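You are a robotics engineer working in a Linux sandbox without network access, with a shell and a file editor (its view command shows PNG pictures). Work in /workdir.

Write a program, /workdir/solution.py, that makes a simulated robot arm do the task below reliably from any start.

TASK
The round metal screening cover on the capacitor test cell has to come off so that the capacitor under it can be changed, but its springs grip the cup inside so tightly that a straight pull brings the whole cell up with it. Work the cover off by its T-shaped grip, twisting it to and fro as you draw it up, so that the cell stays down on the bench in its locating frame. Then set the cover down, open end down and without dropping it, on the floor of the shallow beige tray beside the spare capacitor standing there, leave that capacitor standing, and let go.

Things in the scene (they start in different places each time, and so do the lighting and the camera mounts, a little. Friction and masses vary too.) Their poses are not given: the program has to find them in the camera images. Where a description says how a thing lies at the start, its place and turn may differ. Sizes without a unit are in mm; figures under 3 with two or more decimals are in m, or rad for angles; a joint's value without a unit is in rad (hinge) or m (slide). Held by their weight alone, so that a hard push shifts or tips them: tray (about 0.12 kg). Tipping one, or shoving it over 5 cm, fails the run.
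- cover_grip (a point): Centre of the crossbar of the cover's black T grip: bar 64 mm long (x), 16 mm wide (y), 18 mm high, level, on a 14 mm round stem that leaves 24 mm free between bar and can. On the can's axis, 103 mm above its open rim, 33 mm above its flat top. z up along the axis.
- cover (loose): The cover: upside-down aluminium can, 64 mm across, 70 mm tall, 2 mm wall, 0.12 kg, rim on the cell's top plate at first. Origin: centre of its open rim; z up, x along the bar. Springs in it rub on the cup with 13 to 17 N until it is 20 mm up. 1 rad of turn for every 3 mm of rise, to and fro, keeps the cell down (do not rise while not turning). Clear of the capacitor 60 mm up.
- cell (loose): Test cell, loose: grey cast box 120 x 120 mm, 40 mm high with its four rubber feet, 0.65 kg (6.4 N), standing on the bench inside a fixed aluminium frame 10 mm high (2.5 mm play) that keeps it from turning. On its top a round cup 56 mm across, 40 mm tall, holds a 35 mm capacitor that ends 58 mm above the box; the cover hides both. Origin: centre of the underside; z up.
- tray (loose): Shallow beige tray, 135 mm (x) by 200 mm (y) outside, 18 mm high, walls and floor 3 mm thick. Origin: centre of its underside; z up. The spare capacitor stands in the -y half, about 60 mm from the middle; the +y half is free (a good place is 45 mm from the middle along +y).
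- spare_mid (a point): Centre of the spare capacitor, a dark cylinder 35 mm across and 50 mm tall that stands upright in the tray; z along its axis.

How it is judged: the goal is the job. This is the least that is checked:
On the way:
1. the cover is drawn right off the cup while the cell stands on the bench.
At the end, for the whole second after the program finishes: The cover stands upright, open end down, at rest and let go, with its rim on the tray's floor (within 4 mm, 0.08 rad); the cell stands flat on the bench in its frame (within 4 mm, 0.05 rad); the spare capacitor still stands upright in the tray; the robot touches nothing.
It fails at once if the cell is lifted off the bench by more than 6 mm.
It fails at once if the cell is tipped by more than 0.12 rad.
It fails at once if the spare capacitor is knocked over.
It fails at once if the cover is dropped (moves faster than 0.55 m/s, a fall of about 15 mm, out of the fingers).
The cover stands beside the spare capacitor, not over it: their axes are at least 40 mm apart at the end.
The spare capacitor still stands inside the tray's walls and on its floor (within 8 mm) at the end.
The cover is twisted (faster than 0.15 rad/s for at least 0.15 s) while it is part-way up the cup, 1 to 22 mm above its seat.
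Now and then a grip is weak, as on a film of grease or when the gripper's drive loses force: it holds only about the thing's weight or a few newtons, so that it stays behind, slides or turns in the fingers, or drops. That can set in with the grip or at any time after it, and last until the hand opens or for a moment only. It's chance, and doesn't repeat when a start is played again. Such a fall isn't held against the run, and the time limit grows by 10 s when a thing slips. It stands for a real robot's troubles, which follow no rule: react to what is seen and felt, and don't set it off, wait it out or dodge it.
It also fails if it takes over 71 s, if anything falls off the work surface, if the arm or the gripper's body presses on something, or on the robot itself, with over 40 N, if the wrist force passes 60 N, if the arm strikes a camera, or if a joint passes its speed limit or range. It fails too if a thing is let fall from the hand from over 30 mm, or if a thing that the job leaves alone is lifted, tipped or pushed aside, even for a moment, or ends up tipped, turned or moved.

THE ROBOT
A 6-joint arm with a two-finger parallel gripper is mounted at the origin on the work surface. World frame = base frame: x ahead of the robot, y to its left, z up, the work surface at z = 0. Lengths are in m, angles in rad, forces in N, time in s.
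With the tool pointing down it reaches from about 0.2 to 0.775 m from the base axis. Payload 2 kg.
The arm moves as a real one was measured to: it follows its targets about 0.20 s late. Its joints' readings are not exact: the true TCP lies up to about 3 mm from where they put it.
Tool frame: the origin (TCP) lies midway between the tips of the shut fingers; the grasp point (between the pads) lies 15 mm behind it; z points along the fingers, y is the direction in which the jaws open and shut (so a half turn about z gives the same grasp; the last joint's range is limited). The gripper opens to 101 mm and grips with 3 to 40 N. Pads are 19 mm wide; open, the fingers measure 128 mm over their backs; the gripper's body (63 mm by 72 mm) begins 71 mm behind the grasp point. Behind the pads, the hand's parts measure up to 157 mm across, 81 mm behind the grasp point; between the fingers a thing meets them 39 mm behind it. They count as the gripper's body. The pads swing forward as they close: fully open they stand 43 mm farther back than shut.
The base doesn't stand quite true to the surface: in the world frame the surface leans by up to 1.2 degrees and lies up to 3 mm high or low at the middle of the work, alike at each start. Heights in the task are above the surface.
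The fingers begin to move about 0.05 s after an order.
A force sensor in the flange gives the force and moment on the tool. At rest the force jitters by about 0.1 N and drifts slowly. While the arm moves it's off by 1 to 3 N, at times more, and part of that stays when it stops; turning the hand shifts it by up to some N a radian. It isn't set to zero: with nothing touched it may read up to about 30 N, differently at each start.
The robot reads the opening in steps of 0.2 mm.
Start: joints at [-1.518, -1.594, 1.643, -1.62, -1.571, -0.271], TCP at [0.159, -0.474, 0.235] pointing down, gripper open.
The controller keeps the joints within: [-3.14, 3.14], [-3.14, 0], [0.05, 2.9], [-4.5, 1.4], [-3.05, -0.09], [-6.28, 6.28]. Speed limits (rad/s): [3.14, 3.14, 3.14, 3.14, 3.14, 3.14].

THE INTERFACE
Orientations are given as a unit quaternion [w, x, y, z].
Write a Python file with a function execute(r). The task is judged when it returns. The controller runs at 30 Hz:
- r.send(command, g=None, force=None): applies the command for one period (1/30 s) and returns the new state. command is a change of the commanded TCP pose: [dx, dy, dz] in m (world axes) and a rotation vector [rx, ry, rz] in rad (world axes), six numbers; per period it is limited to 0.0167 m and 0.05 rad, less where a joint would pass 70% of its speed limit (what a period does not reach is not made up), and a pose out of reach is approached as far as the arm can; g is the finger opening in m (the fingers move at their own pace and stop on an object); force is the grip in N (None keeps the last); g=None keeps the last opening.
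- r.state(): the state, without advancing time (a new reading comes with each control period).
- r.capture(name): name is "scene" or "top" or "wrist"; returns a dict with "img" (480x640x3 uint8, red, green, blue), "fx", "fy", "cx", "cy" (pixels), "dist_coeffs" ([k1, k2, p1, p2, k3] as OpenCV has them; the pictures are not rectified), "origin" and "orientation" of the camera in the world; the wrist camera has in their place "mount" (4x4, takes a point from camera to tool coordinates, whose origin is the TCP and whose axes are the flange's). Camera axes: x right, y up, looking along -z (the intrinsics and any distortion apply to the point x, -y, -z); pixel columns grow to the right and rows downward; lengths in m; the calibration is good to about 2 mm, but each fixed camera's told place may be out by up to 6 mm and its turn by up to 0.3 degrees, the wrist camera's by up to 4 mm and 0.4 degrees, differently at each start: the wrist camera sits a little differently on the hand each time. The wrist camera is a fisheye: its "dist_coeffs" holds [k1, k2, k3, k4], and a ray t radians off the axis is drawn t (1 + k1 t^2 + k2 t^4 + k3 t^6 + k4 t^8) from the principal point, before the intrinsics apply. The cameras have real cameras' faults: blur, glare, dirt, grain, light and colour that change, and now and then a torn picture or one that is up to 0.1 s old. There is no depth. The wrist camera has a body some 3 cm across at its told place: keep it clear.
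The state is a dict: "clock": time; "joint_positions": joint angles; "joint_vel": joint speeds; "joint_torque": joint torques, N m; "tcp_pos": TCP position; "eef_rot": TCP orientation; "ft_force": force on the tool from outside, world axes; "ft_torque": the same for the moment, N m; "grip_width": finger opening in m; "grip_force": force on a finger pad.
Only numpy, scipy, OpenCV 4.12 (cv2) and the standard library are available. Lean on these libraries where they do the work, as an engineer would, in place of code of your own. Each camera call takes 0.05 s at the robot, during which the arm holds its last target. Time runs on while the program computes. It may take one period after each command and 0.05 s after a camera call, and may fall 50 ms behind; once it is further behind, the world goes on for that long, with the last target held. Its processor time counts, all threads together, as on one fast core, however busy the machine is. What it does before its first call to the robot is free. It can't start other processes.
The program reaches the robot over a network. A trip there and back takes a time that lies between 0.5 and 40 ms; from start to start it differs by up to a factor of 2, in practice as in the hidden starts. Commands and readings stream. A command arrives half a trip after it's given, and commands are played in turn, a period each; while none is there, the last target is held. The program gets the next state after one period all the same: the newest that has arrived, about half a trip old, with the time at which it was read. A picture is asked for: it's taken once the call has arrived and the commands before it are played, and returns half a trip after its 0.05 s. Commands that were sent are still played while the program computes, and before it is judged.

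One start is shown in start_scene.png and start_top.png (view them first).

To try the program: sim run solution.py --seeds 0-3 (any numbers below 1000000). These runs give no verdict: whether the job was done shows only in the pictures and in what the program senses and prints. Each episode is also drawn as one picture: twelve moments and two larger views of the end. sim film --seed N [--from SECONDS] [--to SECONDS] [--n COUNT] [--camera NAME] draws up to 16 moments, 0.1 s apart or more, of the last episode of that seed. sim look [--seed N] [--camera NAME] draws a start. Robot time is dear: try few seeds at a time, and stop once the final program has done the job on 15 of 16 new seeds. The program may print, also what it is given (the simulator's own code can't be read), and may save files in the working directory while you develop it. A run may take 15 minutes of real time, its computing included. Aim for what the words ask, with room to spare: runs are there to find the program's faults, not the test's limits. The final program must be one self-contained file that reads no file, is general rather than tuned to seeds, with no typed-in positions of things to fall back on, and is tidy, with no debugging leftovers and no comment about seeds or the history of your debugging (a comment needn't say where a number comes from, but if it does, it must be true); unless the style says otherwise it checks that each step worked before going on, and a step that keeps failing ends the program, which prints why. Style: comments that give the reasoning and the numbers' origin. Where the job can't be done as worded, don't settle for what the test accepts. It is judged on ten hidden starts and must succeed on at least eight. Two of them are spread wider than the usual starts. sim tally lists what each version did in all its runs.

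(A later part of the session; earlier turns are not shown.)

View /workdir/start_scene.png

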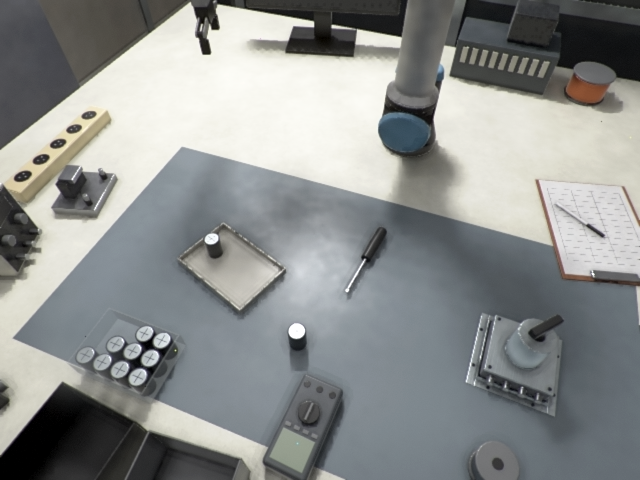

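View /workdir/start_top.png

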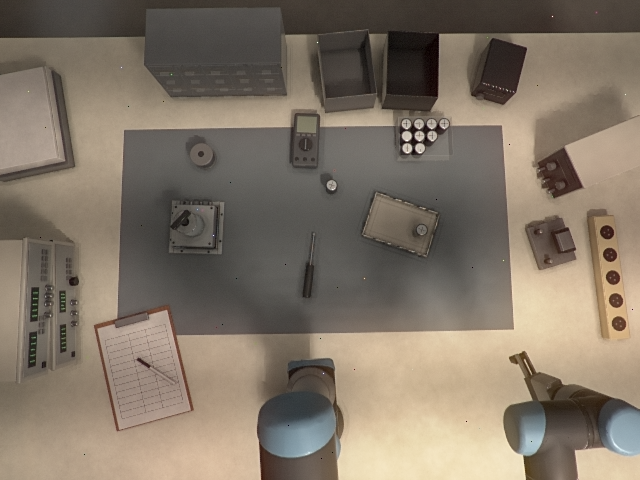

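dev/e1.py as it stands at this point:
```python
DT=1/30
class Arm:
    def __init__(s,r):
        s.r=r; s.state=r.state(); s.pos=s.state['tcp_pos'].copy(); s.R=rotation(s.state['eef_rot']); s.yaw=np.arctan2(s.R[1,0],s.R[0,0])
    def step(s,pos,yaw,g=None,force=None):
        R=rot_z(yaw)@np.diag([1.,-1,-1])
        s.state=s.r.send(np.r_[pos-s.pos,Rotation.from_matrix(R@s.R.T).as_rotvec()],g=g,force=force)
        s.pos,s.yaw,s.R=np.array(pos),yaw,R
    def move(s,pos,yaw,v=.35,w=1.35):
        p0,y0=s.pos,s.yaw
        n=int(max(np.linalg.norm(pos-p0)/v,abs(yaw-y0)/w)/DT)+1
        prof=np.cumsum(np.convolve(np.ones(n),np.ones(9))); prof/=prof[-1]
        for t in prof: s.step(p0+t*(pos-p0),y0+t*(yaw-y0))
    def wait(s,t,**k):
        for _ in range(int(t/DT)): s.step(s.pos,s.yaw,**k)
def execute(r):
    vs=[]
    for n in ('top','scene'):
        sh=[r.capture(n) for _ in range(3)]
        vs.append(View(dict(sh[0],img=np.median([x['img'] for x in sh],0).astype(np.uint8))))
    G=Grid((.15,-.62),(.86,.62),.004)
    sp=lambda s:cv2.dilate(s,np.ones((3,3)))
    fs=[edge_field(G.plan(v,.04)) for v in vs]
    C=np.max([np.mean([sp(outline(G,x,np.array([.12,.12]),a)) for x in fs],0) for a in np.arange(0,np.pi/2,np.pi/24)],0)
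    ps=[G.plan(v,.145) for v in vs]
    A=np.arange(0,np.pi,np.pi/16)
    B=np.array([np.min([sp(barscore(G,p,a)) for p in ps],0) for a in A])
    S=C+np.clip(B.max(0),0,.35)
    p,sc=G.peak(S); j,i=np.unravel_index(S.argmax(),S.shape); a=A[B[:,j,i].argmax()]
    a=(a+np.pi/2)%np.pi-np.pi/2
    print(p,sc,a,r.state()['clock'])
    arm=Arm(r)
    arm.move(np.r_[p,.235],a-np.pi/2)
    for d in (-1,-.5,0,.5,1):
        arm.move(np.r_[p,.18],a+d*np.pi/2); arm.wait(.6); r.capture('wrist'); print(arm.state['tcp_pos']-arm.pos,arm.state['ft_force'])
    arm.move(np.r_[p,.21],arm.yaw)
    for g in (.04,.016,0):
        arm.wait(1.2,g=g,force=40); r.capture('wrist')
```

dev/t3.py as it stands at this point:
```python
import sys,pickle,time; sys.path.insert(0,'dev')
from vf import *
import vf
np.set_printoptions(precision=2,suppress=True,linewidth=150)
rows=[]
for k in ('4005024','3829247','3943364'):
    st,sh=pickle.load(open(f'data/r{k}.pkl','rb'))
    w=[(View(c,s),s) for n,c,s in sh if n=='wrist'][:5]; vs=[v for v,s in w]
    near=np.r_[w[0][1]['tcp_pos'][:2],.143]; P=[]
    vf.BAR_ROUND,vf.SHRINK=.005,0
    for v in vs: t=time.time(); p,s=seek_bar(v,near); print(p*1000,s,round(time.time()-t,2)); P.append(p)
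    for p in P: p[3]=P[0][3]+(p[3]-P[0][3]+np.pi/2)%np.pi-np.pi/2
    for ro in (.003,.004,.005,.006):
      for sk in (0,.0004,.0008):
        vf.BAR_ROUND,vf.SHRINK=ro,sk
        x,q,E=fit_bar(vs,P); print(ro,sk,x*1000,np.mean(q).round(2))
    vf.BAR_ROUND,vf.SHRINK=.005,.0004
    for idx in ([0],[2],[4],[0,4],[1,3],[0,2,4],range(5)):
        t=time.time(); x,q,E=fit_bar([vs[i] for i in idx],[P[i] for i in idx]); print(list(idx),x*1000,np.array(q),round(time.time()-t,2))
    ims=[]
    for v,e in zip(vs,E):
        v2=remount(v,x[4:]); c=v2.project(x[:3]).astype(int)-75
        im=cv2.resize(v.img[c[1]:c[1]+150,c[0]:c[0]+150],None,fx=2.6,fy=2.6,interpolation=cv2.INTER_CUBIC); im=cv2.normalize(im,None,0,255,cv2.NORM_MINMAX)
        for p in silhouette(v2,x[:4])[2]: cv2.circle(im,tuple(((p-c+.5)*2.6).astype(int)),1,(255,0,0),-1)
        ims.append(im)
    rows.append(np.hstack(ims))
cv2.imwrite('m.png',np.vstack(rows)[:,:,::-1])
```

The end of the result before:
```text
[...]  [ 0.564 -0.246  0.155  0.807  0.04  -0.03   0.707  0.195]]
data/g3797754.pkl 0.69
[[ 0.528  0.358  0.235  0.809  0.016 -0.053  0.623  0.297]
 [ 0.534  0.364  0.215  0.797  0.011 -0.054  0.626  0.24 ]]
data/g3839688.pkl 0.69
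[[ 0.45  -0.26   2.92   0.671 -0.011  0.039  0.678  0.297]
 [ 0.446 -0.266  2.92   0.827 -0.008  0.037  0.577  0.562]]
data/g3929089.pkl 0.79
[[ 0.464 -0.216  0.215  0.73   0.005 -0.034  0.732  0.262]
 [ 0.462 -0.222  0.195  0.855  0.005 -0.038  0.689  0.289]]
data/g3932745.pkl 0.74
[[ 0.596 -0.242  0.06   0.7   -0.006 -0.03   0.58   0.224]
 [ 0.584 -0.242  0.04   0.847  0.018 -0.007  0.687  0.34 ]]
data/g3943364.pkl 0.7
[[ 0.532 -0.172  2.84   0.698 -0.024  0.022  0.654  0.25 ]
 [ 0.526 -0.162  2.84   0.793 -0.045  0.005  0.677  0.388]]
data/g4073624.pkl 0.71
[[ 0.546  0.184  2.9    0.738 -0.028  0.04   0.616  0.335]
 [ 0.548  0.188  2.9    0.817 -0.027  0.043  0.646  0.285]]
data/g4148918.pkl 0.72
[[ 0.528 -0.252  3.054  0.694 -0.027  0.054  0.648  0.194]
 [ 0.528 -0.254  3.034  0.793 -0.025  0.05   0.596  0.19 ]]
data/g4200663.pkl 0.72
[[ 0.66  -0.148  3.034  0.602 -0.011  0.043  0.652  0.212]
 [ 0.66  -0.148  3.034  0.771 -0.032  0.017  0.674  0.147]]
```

```bash
cd /workdir; python3 - <<'E'
s=open('dev/e1.py').read()
s=s[:s.index("    arm=Arm(r)\n")]
s+='''    arm=Arm(r)
    _,T=find_tray(vs,G); tp=T[:,:2].mean(0); ta=(T[0,2]+np.pi/2)%np.pi-np.pi/2
    spot=tp+rot_z(T[0,2])[:2,:2]@[0,-.048*np.sign(T[0,5])]
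    arm.move(np.r_[tp,.22],ta); arm.wait(.4); r.capture('wrist')
    ws=[];P=[]
    for d in (-2,-1,0):
        if d==-2: arm.move(np.r_[p,.22],a+1.57+d*np.pi/2) 
        arm.move(np.r_[p,.18],a+1.57*0+(d+1)*np.pi/2 if 0 else a+(d+1)*np.pi/2); arm.wait(.45)
        v=View(r.capture('wrist'),r.state()); ws.append(v); P.append(seek_bar(v,np.r_[p,.143])[0])
    for q in P: q[3]=a+(q[3]-a+np.pi/2)%np.pi-np.pi/2
    x,q,_=fit_bar(ws,P); print(x,q,r.state()['clock'])
    arm.wait(.05,g=.045,force=40)
    arm.move(np.r_[x[:2],.18],x[3]); r.capture('wrist')
    z0=x[2]-.015
    arm.move(np.r_[x[:2],z0],x[3],v=.1); arm.wait(.4); r.capture('wrist')
    arm.wait(1.2,g=0,force=40); r.capture('wrist'); print(arm.state)
    fz0=arm.state['ft_force'][2]
    z=z0; sgn=1
    while z<z0+.026:
        y0=arm.yaw; y1=x[3]+sgn*.55; sgn=-sgn
        n=int(abs(y1-y0)/1.35/DT)+1
        prof=np.cumsum(np.convolve(np.ones(n),np.ones(5))); prof/=prof[-1]
        for t in prof:
            turned=np.clip(t*abs(y1-y0)-.15,0,abs(y1-y0)-.2)
            arm.step(np.r_[x[:2],z+.003*turned],y0+t*(y1-y0))
            if abs(arm.state['ft_force'][2]-fz0)>15: print('abort'); return
        z=arm.pos[2]; r.capture('wrist')
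    arm.move(np.r_[x[:2],z0+.08],x[3],v=.08); arm.wait(.4); r.capture('wrist');r.capture('scene')
    arm.move(np.r_[spot,z0+.08],x[3],v=.3); arm.wait(.3); r.capture('wrist')
    arm.move(np.r_[spot,z0-.037+.018],x[3],v=.1); arm.wait(.5)
    fz0=arm.state['ft_force'][2]
    while arm.state['ft_force'][2]-fz0<3 and arm.pos[2]>z0-.037-.02: arm.step(arm.pos-[0,0,.005*DT],arm.yaw)
    print('touch',arm.state['tcp_pos'],z0-.037)
    arm.wait(.6); r.capture('wrist')
    arm.wait(1,g=.045); arm.move(arm.pos+[0,0,.08],arm.yaw,v=.15); arm.wait(.4); r.capture('wrist')
'''
open('dev/e2.py','w').write(s)
E
sed -i 's/^SHRINK=0.0/SHRINK=0.0004/' dev/fit.py
cat dev/vis.py dev/fit.py dev/tray.py dev/e2.py dev/log_tail.py > dev/run.py; sim run dev/run.py --seeds 0-1
```

```text
seed 0: ran (37.26 s, 0.8 s of it while the program computed)
  peaks (forces smoothed over 0.04 s; joint_speed as a share of its limit): {'wrist_N': 13.0, 'joint_speed': 0.54}
  printed:
    [0.498 0.228] 0.7926819073911463 -1.5707963267948966 0.625
    [ 4.97273498e-01  2.29220872e-01  1.43565084e-01 -1.46226941e+00
      1.82398480e-03 -7.60208189e-04  9.03923609e-05  1.60217863e-03
      5.49323101e-04 -7.48753204e-05] [np.float64(0.97), np.float64(0.98), np.float64(1.0)] 10.7
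    {'clock': 14.6167, 'joint_positions': array([ 0.184704, -1.433364,  1.749084, -1.887276, -1.57074 ,  1.646964]), 'joint_vel': array([-0.00015394, -0.00138249, -0.00030809, -0.00124765,  0.00035221,
            0.00309335]), 'joint_torque': array([ 3.48066765e-01, -2.57396455e+01, -1.99931358e+01, -2.17080550e+00,
           -3.47456631e-02,  1.34519568e-02]), 'tcp_pos': array([0.497456  , 0.22927924, 0.12885537]), 'eef_rot': array([-3.18392491e-04,  7.44420317e-01, -6.67711200e-01,  2.09034055e-04]), 'ft_force': array([  5.84134645,   7.99471454, -10.04478723]), 'ft_torque': array([0.32688478, 0.07320062, 0.09603372]), 'grip_force': 34.961832761764526, 'grip_width': 0.014652}
    touch [ 0.56359637 -0.19556219  0.09989443] 0.091565084378014
    /workdir/data/r4005024.pkl end clock 35.9583
seed 1: ran (26.4 s, 0.81 s of it while the program computed)
  peaks (forces smoothed over 0.04 s; joint_speed as a share of its limit): {'wrist_N': 13.28, 'joint_speed': 0.43}
  printed:
    [ 0.574 -0.22 ] 0.8711811166450419 0.39269908169872414 0.6583
    [ 5.78343647e-01 -2.24079242e-01  1.51058949e-01  1.09429362e-01
      9.56621818e-04  2.07493903e-03  1.28940668e-03  1.08023864e-03
     -1.56009726e-03  1.20552984e-04] [np.float64(0.92), np.float64(0.84), np.float64(0.99)] 10.9
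    {'clock': 15.05, 'joint_positions': array([-0.587424, -1.26894 ,  1.52484 , -1.826796, -1.57086 , -0.69684 ]), 'joint_vel': array([-0.00122396,  0.0010806 , -0.0003034 ,  0.00013802, -0.00290493,
           -0.00253393]), 'joint_torque': array([ 7.22201748e-01, -3.56056565e+01, -2.16807237e+01, -2.30001162e+00,
            1.17253886e-01,  1.10494655e-02]), 'tcp_pos': array([ 0.57835219, -0.22412458,  0.13607558]), 'eef_rot': array([5.53427589e-05, 9.98503889e-01, 5.46807125e-02, 2.08431103e-05]), 'ft_force': array([ 2.85875583, -0.22230123, -3.36864814]), 'ft_torque': array([-0.2051425 ,  0.09134203,  0.02126872]), 'grip_force': 3.7238341569900513, 'grip_width': 0.015984}
    abort
    /workdir/data/r3829247.pkl end clock 25.0917
seed 0 drawn, picture: /workdir/pics/film_15_0.png
seed 1 drawn, picture: /workdir/pics/film_15_1.png
2 run
```

```bash
cd /workdir; cat > dev/plot.py <<'E'
import sys,pickle,cv2,numpy as np
from scipy.spatial.transform import Rotation as Rot
import matplotlib; matplotlib.use('Agg'); import matplotlib.pyplot as plt
keys=sys.argv[2:]; t0=float(sys.argv[1])
fig,ax=plt.subplots(7,len(keys),figsize=(10*len(keys),15),sharex='col',squeeze=False)
for c,k in enumerate(keys):
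    st,sh=pickle.load(open(f'data/r{k}.pkl','rb')); S=[s[3] for s in st if s[3]['clock']>t0]
    g=lambda n:np.array([s[n] for s in S]); t=g('clock'); R=Rot.from_quat(g('eef_rot'),scalar_first=True).as_matrix()
    F=np.einsum('nji,nj->ni',R,g('ft_force')); M=np.einsum('nji,nj->ni',R,g('ft_torque'))
    a=ax[:,c]; a[0].plot(t,g('tcp_pos')[:,2]*1000); a[1].plot(t,np.unwrap(np.arctan2(R[:,1,0],R[:,0,0])))
    a[2].plot(t,F[:,:2]-F[0,:2]); a[3].plot(t,g('ft_force')[:,2]-g('ft_force')[0,2]); a[4].plot(t,M-M[0]); a[5].plot(t,g('grip_width')*1000); a[5].set_ylim(12,24); a[6].plot(t,g('grip_force'))
    for x,n in zip(a,'z yaw Fxy Fz M width gf'.split()): x.set_ylabel(n); x.grid()
plt.tight_layout(); plt.savefig('m.png',dpi=90)
E
python3 dev/plot.py 13 4005024 3829247 ; python3 -c "
import pickle,cv2,numpy as np
out=[]
for k in ('4005024','3829247'):
    st,sh=pickle.load(open(f'data/r{k}.pkl','rb'))
    w=[(c['img'],s['clock']) for n,c,s in sh if n=='wrist']
    ims=[cv2.putText(cv2.resize(i[60:380,160:480],(320,320)),'%.1f'%t,(5,20),0,.7,(255,0,0),2) for i,t in w[4:]]
    ims=ims+[ims[0]*0]*(-len(ims)%6)
    out+=[np.hstack(ims[i:i+6]) for i in range(0,len(ims),6)]
cv2.imwrite('m2.png',np.vstack(out)[:,:,::-1])"
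```

View /workdir/m.png

View /workdir/m2.png

View /workdir/pics/film_15_0.png

```text
Traceback (most recent call last):
  File "/workdir/dev/plot.py", line 3, in <module>
    import matplotlib; matplotlib.use('Agg'); import matplotlib.pyplot as plt
    ^^^^^^^^^^^^^^^^^
ModuleNotFoundError: No module named 'matplotlib'
```

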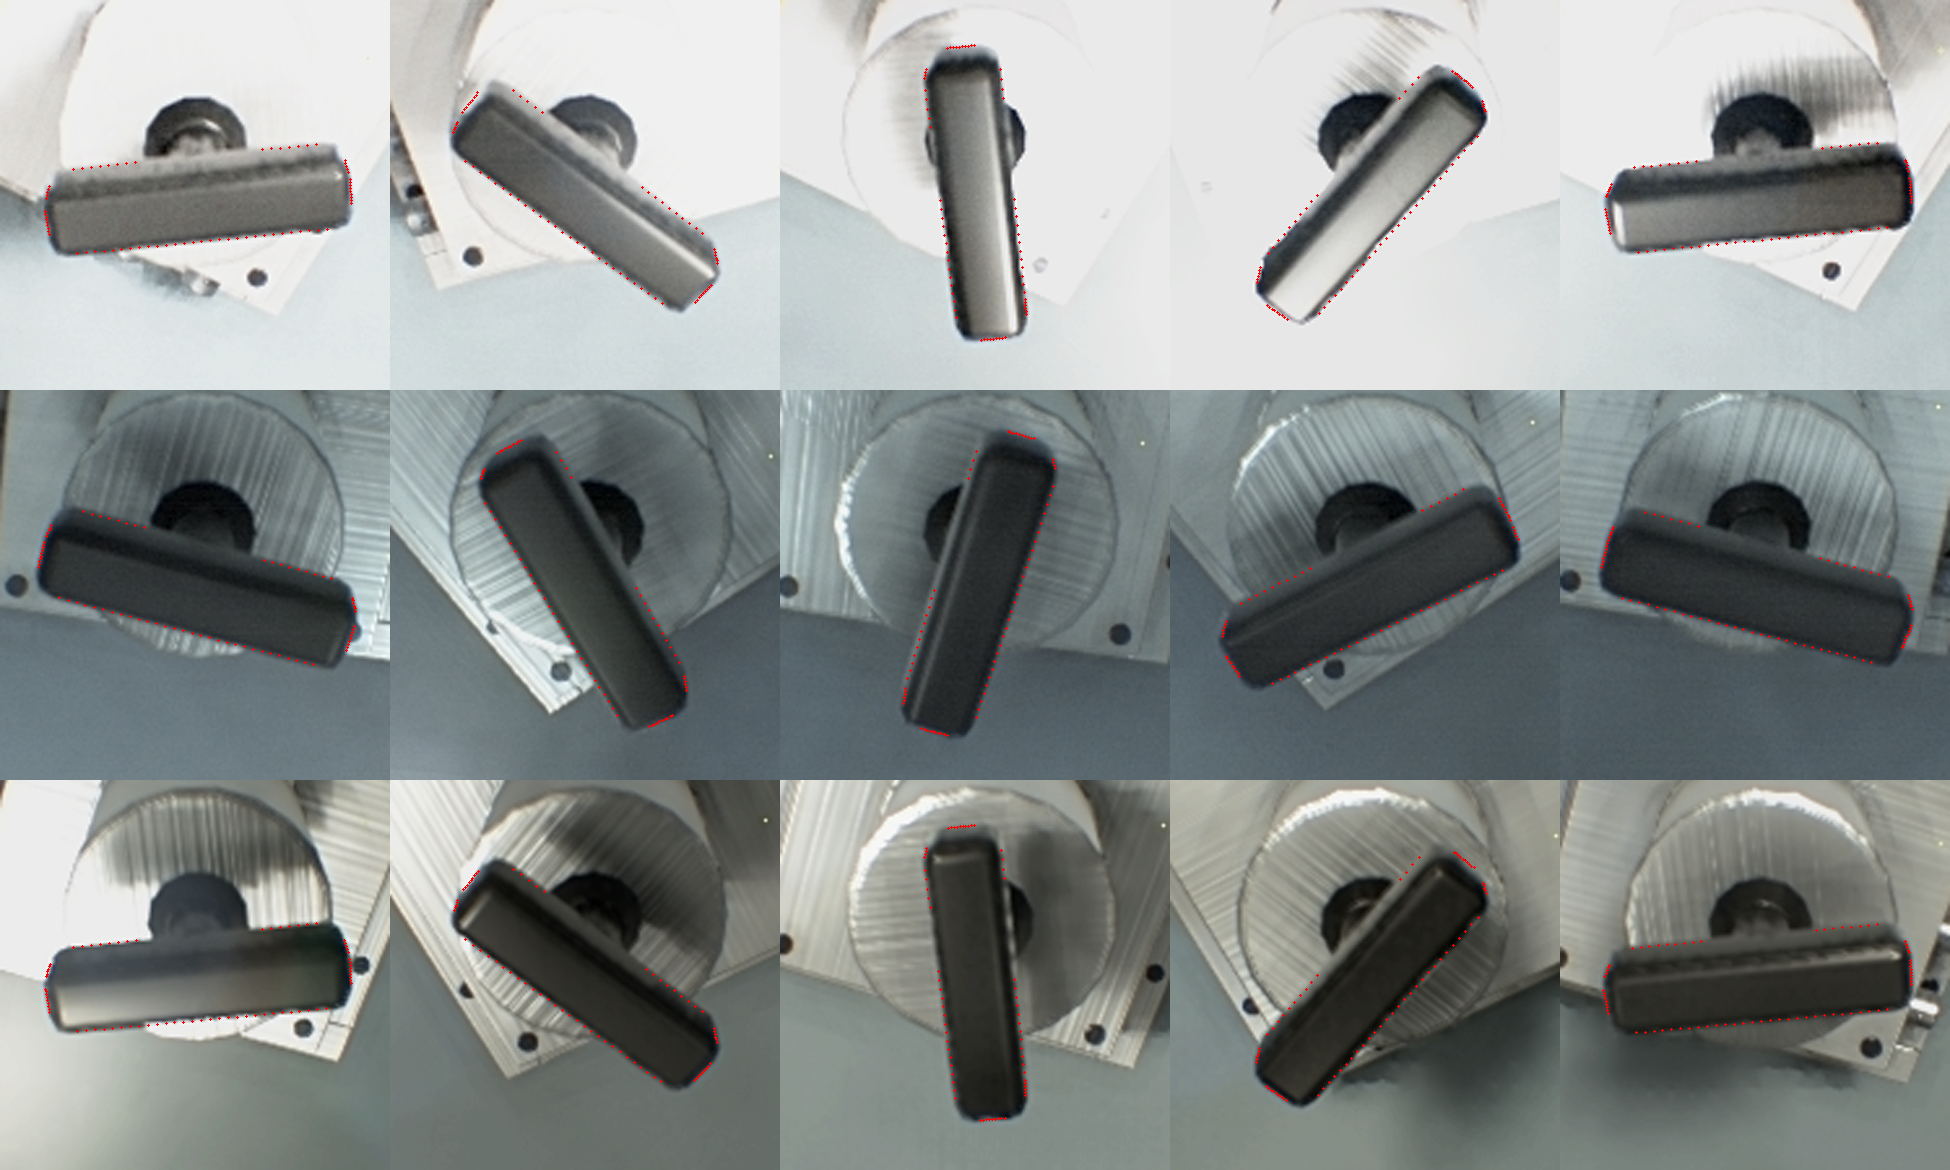

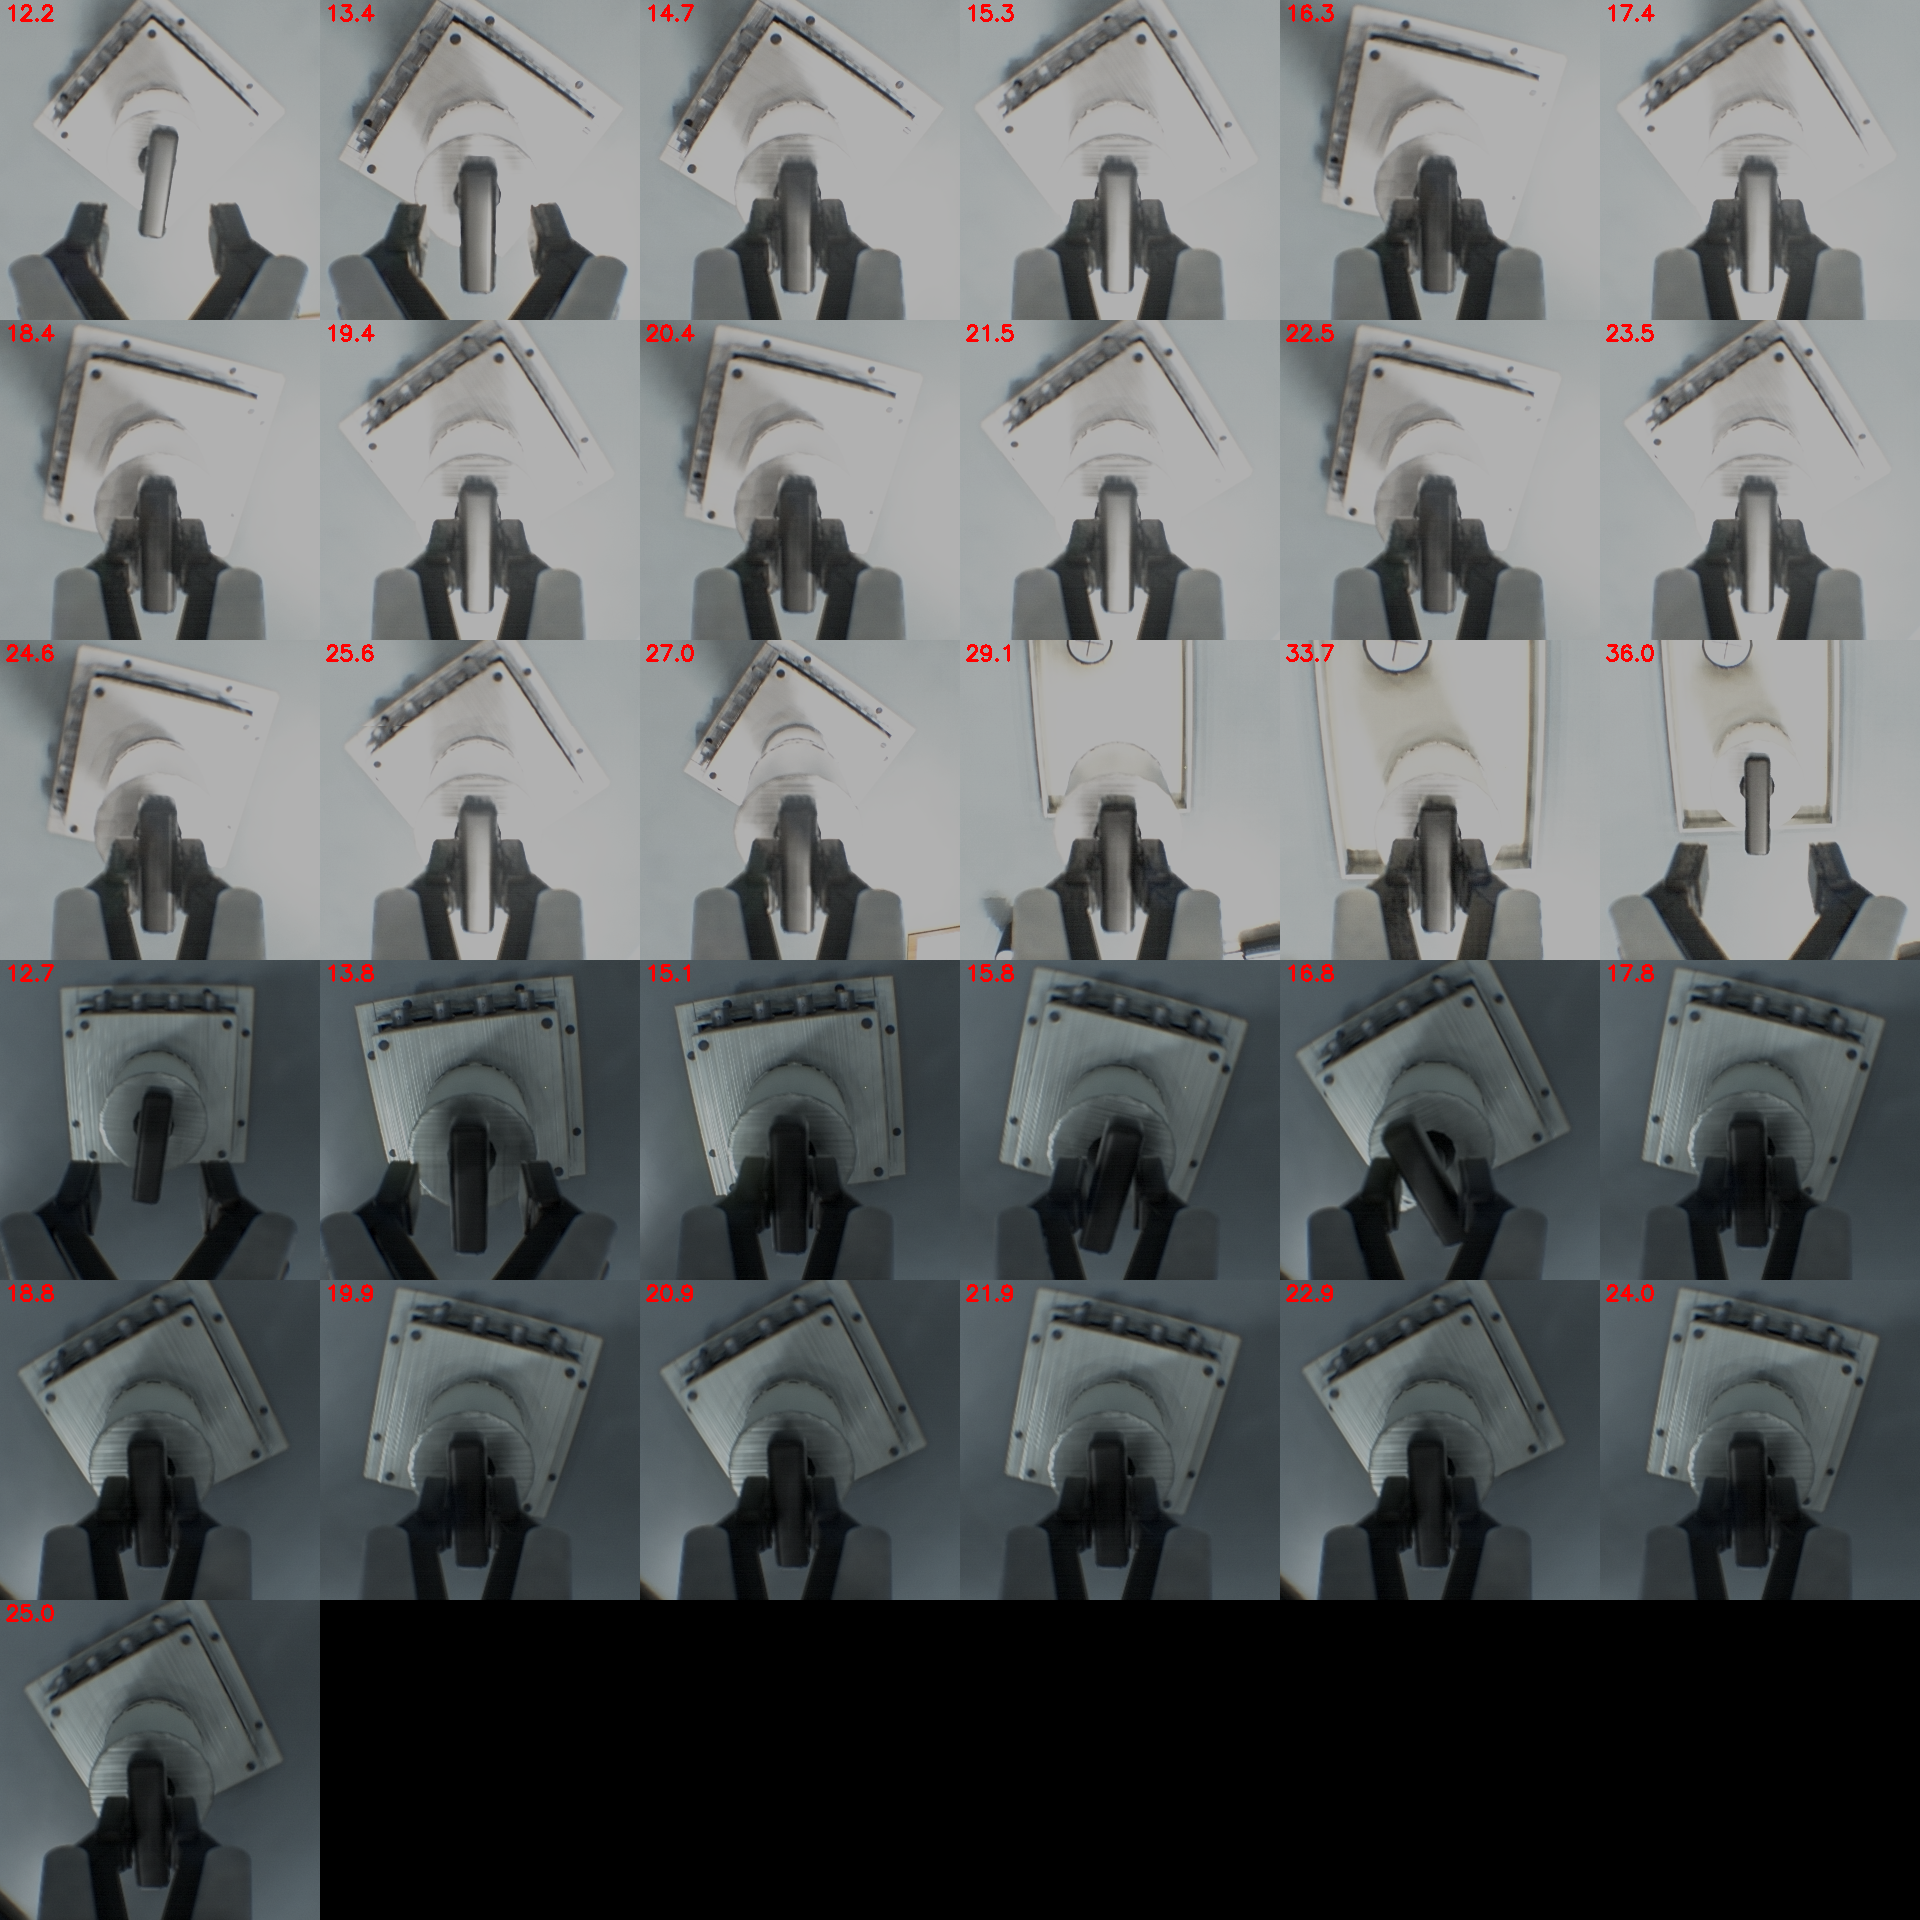

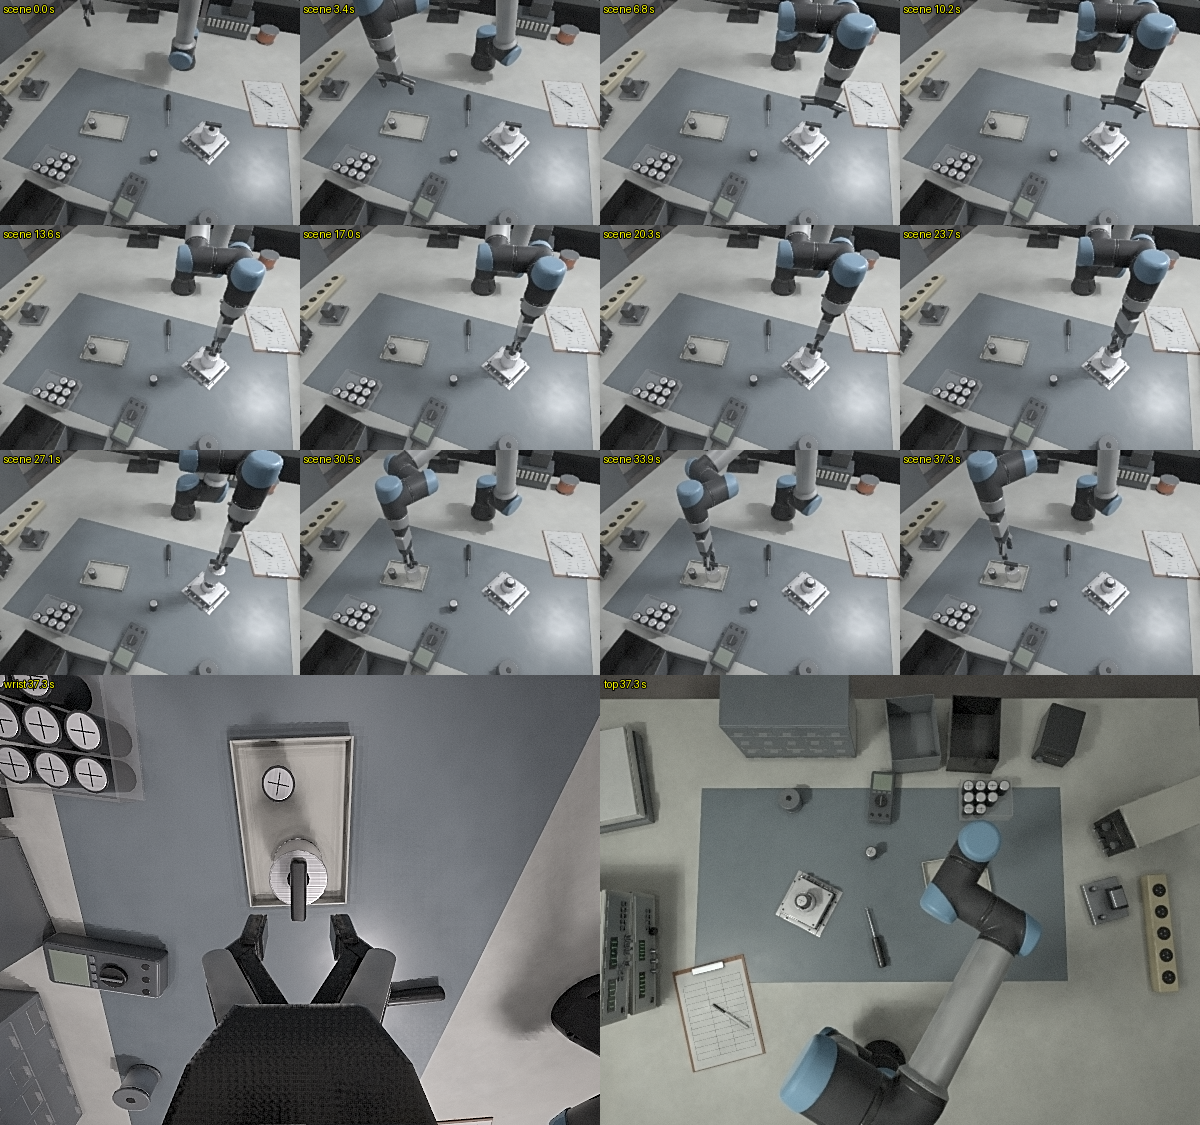

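```bash
cd /workdir; cat > dev/plot.py <<'E'
import sys,pickle,cv2,numpy as np
from scipy.spatial.transform import Rotation as Rot
keys=sys.argv[3:]; t0,t1=map(float,sys.argv[1:3]); W,H=1900//len(keys),190
def panel(t,Y,name):
    Y=Y.reshape(len(t),-1); im=np.full((H,W,3),255,np.uint8); lo,hi=Y.min(),Y.max()+1e-6
    X=lambda t_:50+(t_-t[0])/(t[-1]-t[0])*(W-60); V=lambda y:H-15-(y-lo)/(hi-lo)*(H-25)
    for s in range(int(t[0])+1,int(t[-1])+1):
        cv2.line(im,(int(X(s)),0),(int(X(s)),H-12),(230,)*3); 
        if s%2==0 or t[-1]-t[0]<15: cv2.putText(im,str(s),(int(X(s))-6,H-2),0,.35,(0,0,0))
    for y in np.linspace(lo,hi,5): cv2.line(im,(50,int(V(y))),(W,int(V(y))),(230,)*3); cv2.putText(im,'%.2f'%y,(0,int(V(y))+3),0,.38,(0,0,0))
    for y,c in zip(Y.T,[(0,0,220),(0,150,0),(220,0,0)]): cv2.polylines(im,[np.c_[X(t),V(y)].astype(np.int32)],False,c,1,cv2.LINE_AA)
    cv2.putText(im,name,(55,14),0,.5,(0,0,0)); return im
cols=[]
for k in keys:
    st,sh=pickle.load(open(f'data/r{k}.pkl','rb')); S=[s[3] for s in st if t1>s[3]['clock']>t0]
    g=lambda n:np.array([s[n] for s in S]); t=g('clock'); R=Rot.from_quat(g('eef_rot'),scalar_first=True).as_matrix()
    F=np.einsum('nji,nj->ni',R,g('ft_force')); M=np.einsum('nji,nj->ni',R,g('ft_torque')); M-=M[0]
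    cols.append(np.vstack([panel(t,*a) for a in ((g('tcp_pos')[:,2]*1000,'z'),(np.unwrap(np.arctan2(R[:,1,0],R[:,0,0])),'yaw'),(F[:,:2]-F[0,:2],'Fxy tool'),(g('ft_force')[:,2]-g('ft_force')[0,2],'Fz'),(M[:,:2],'Mxy'),(M[:,2],'Mz'),(np.minimum(g('grip_width')*1000,22),'width'),(g('grip_force'),'grip'))]))
cv2.imwrite('m.png',np.hstack(cols))
E
python3 dev/plot.py 13.3 40 4005024 3829247
```

View /workdir/m.png

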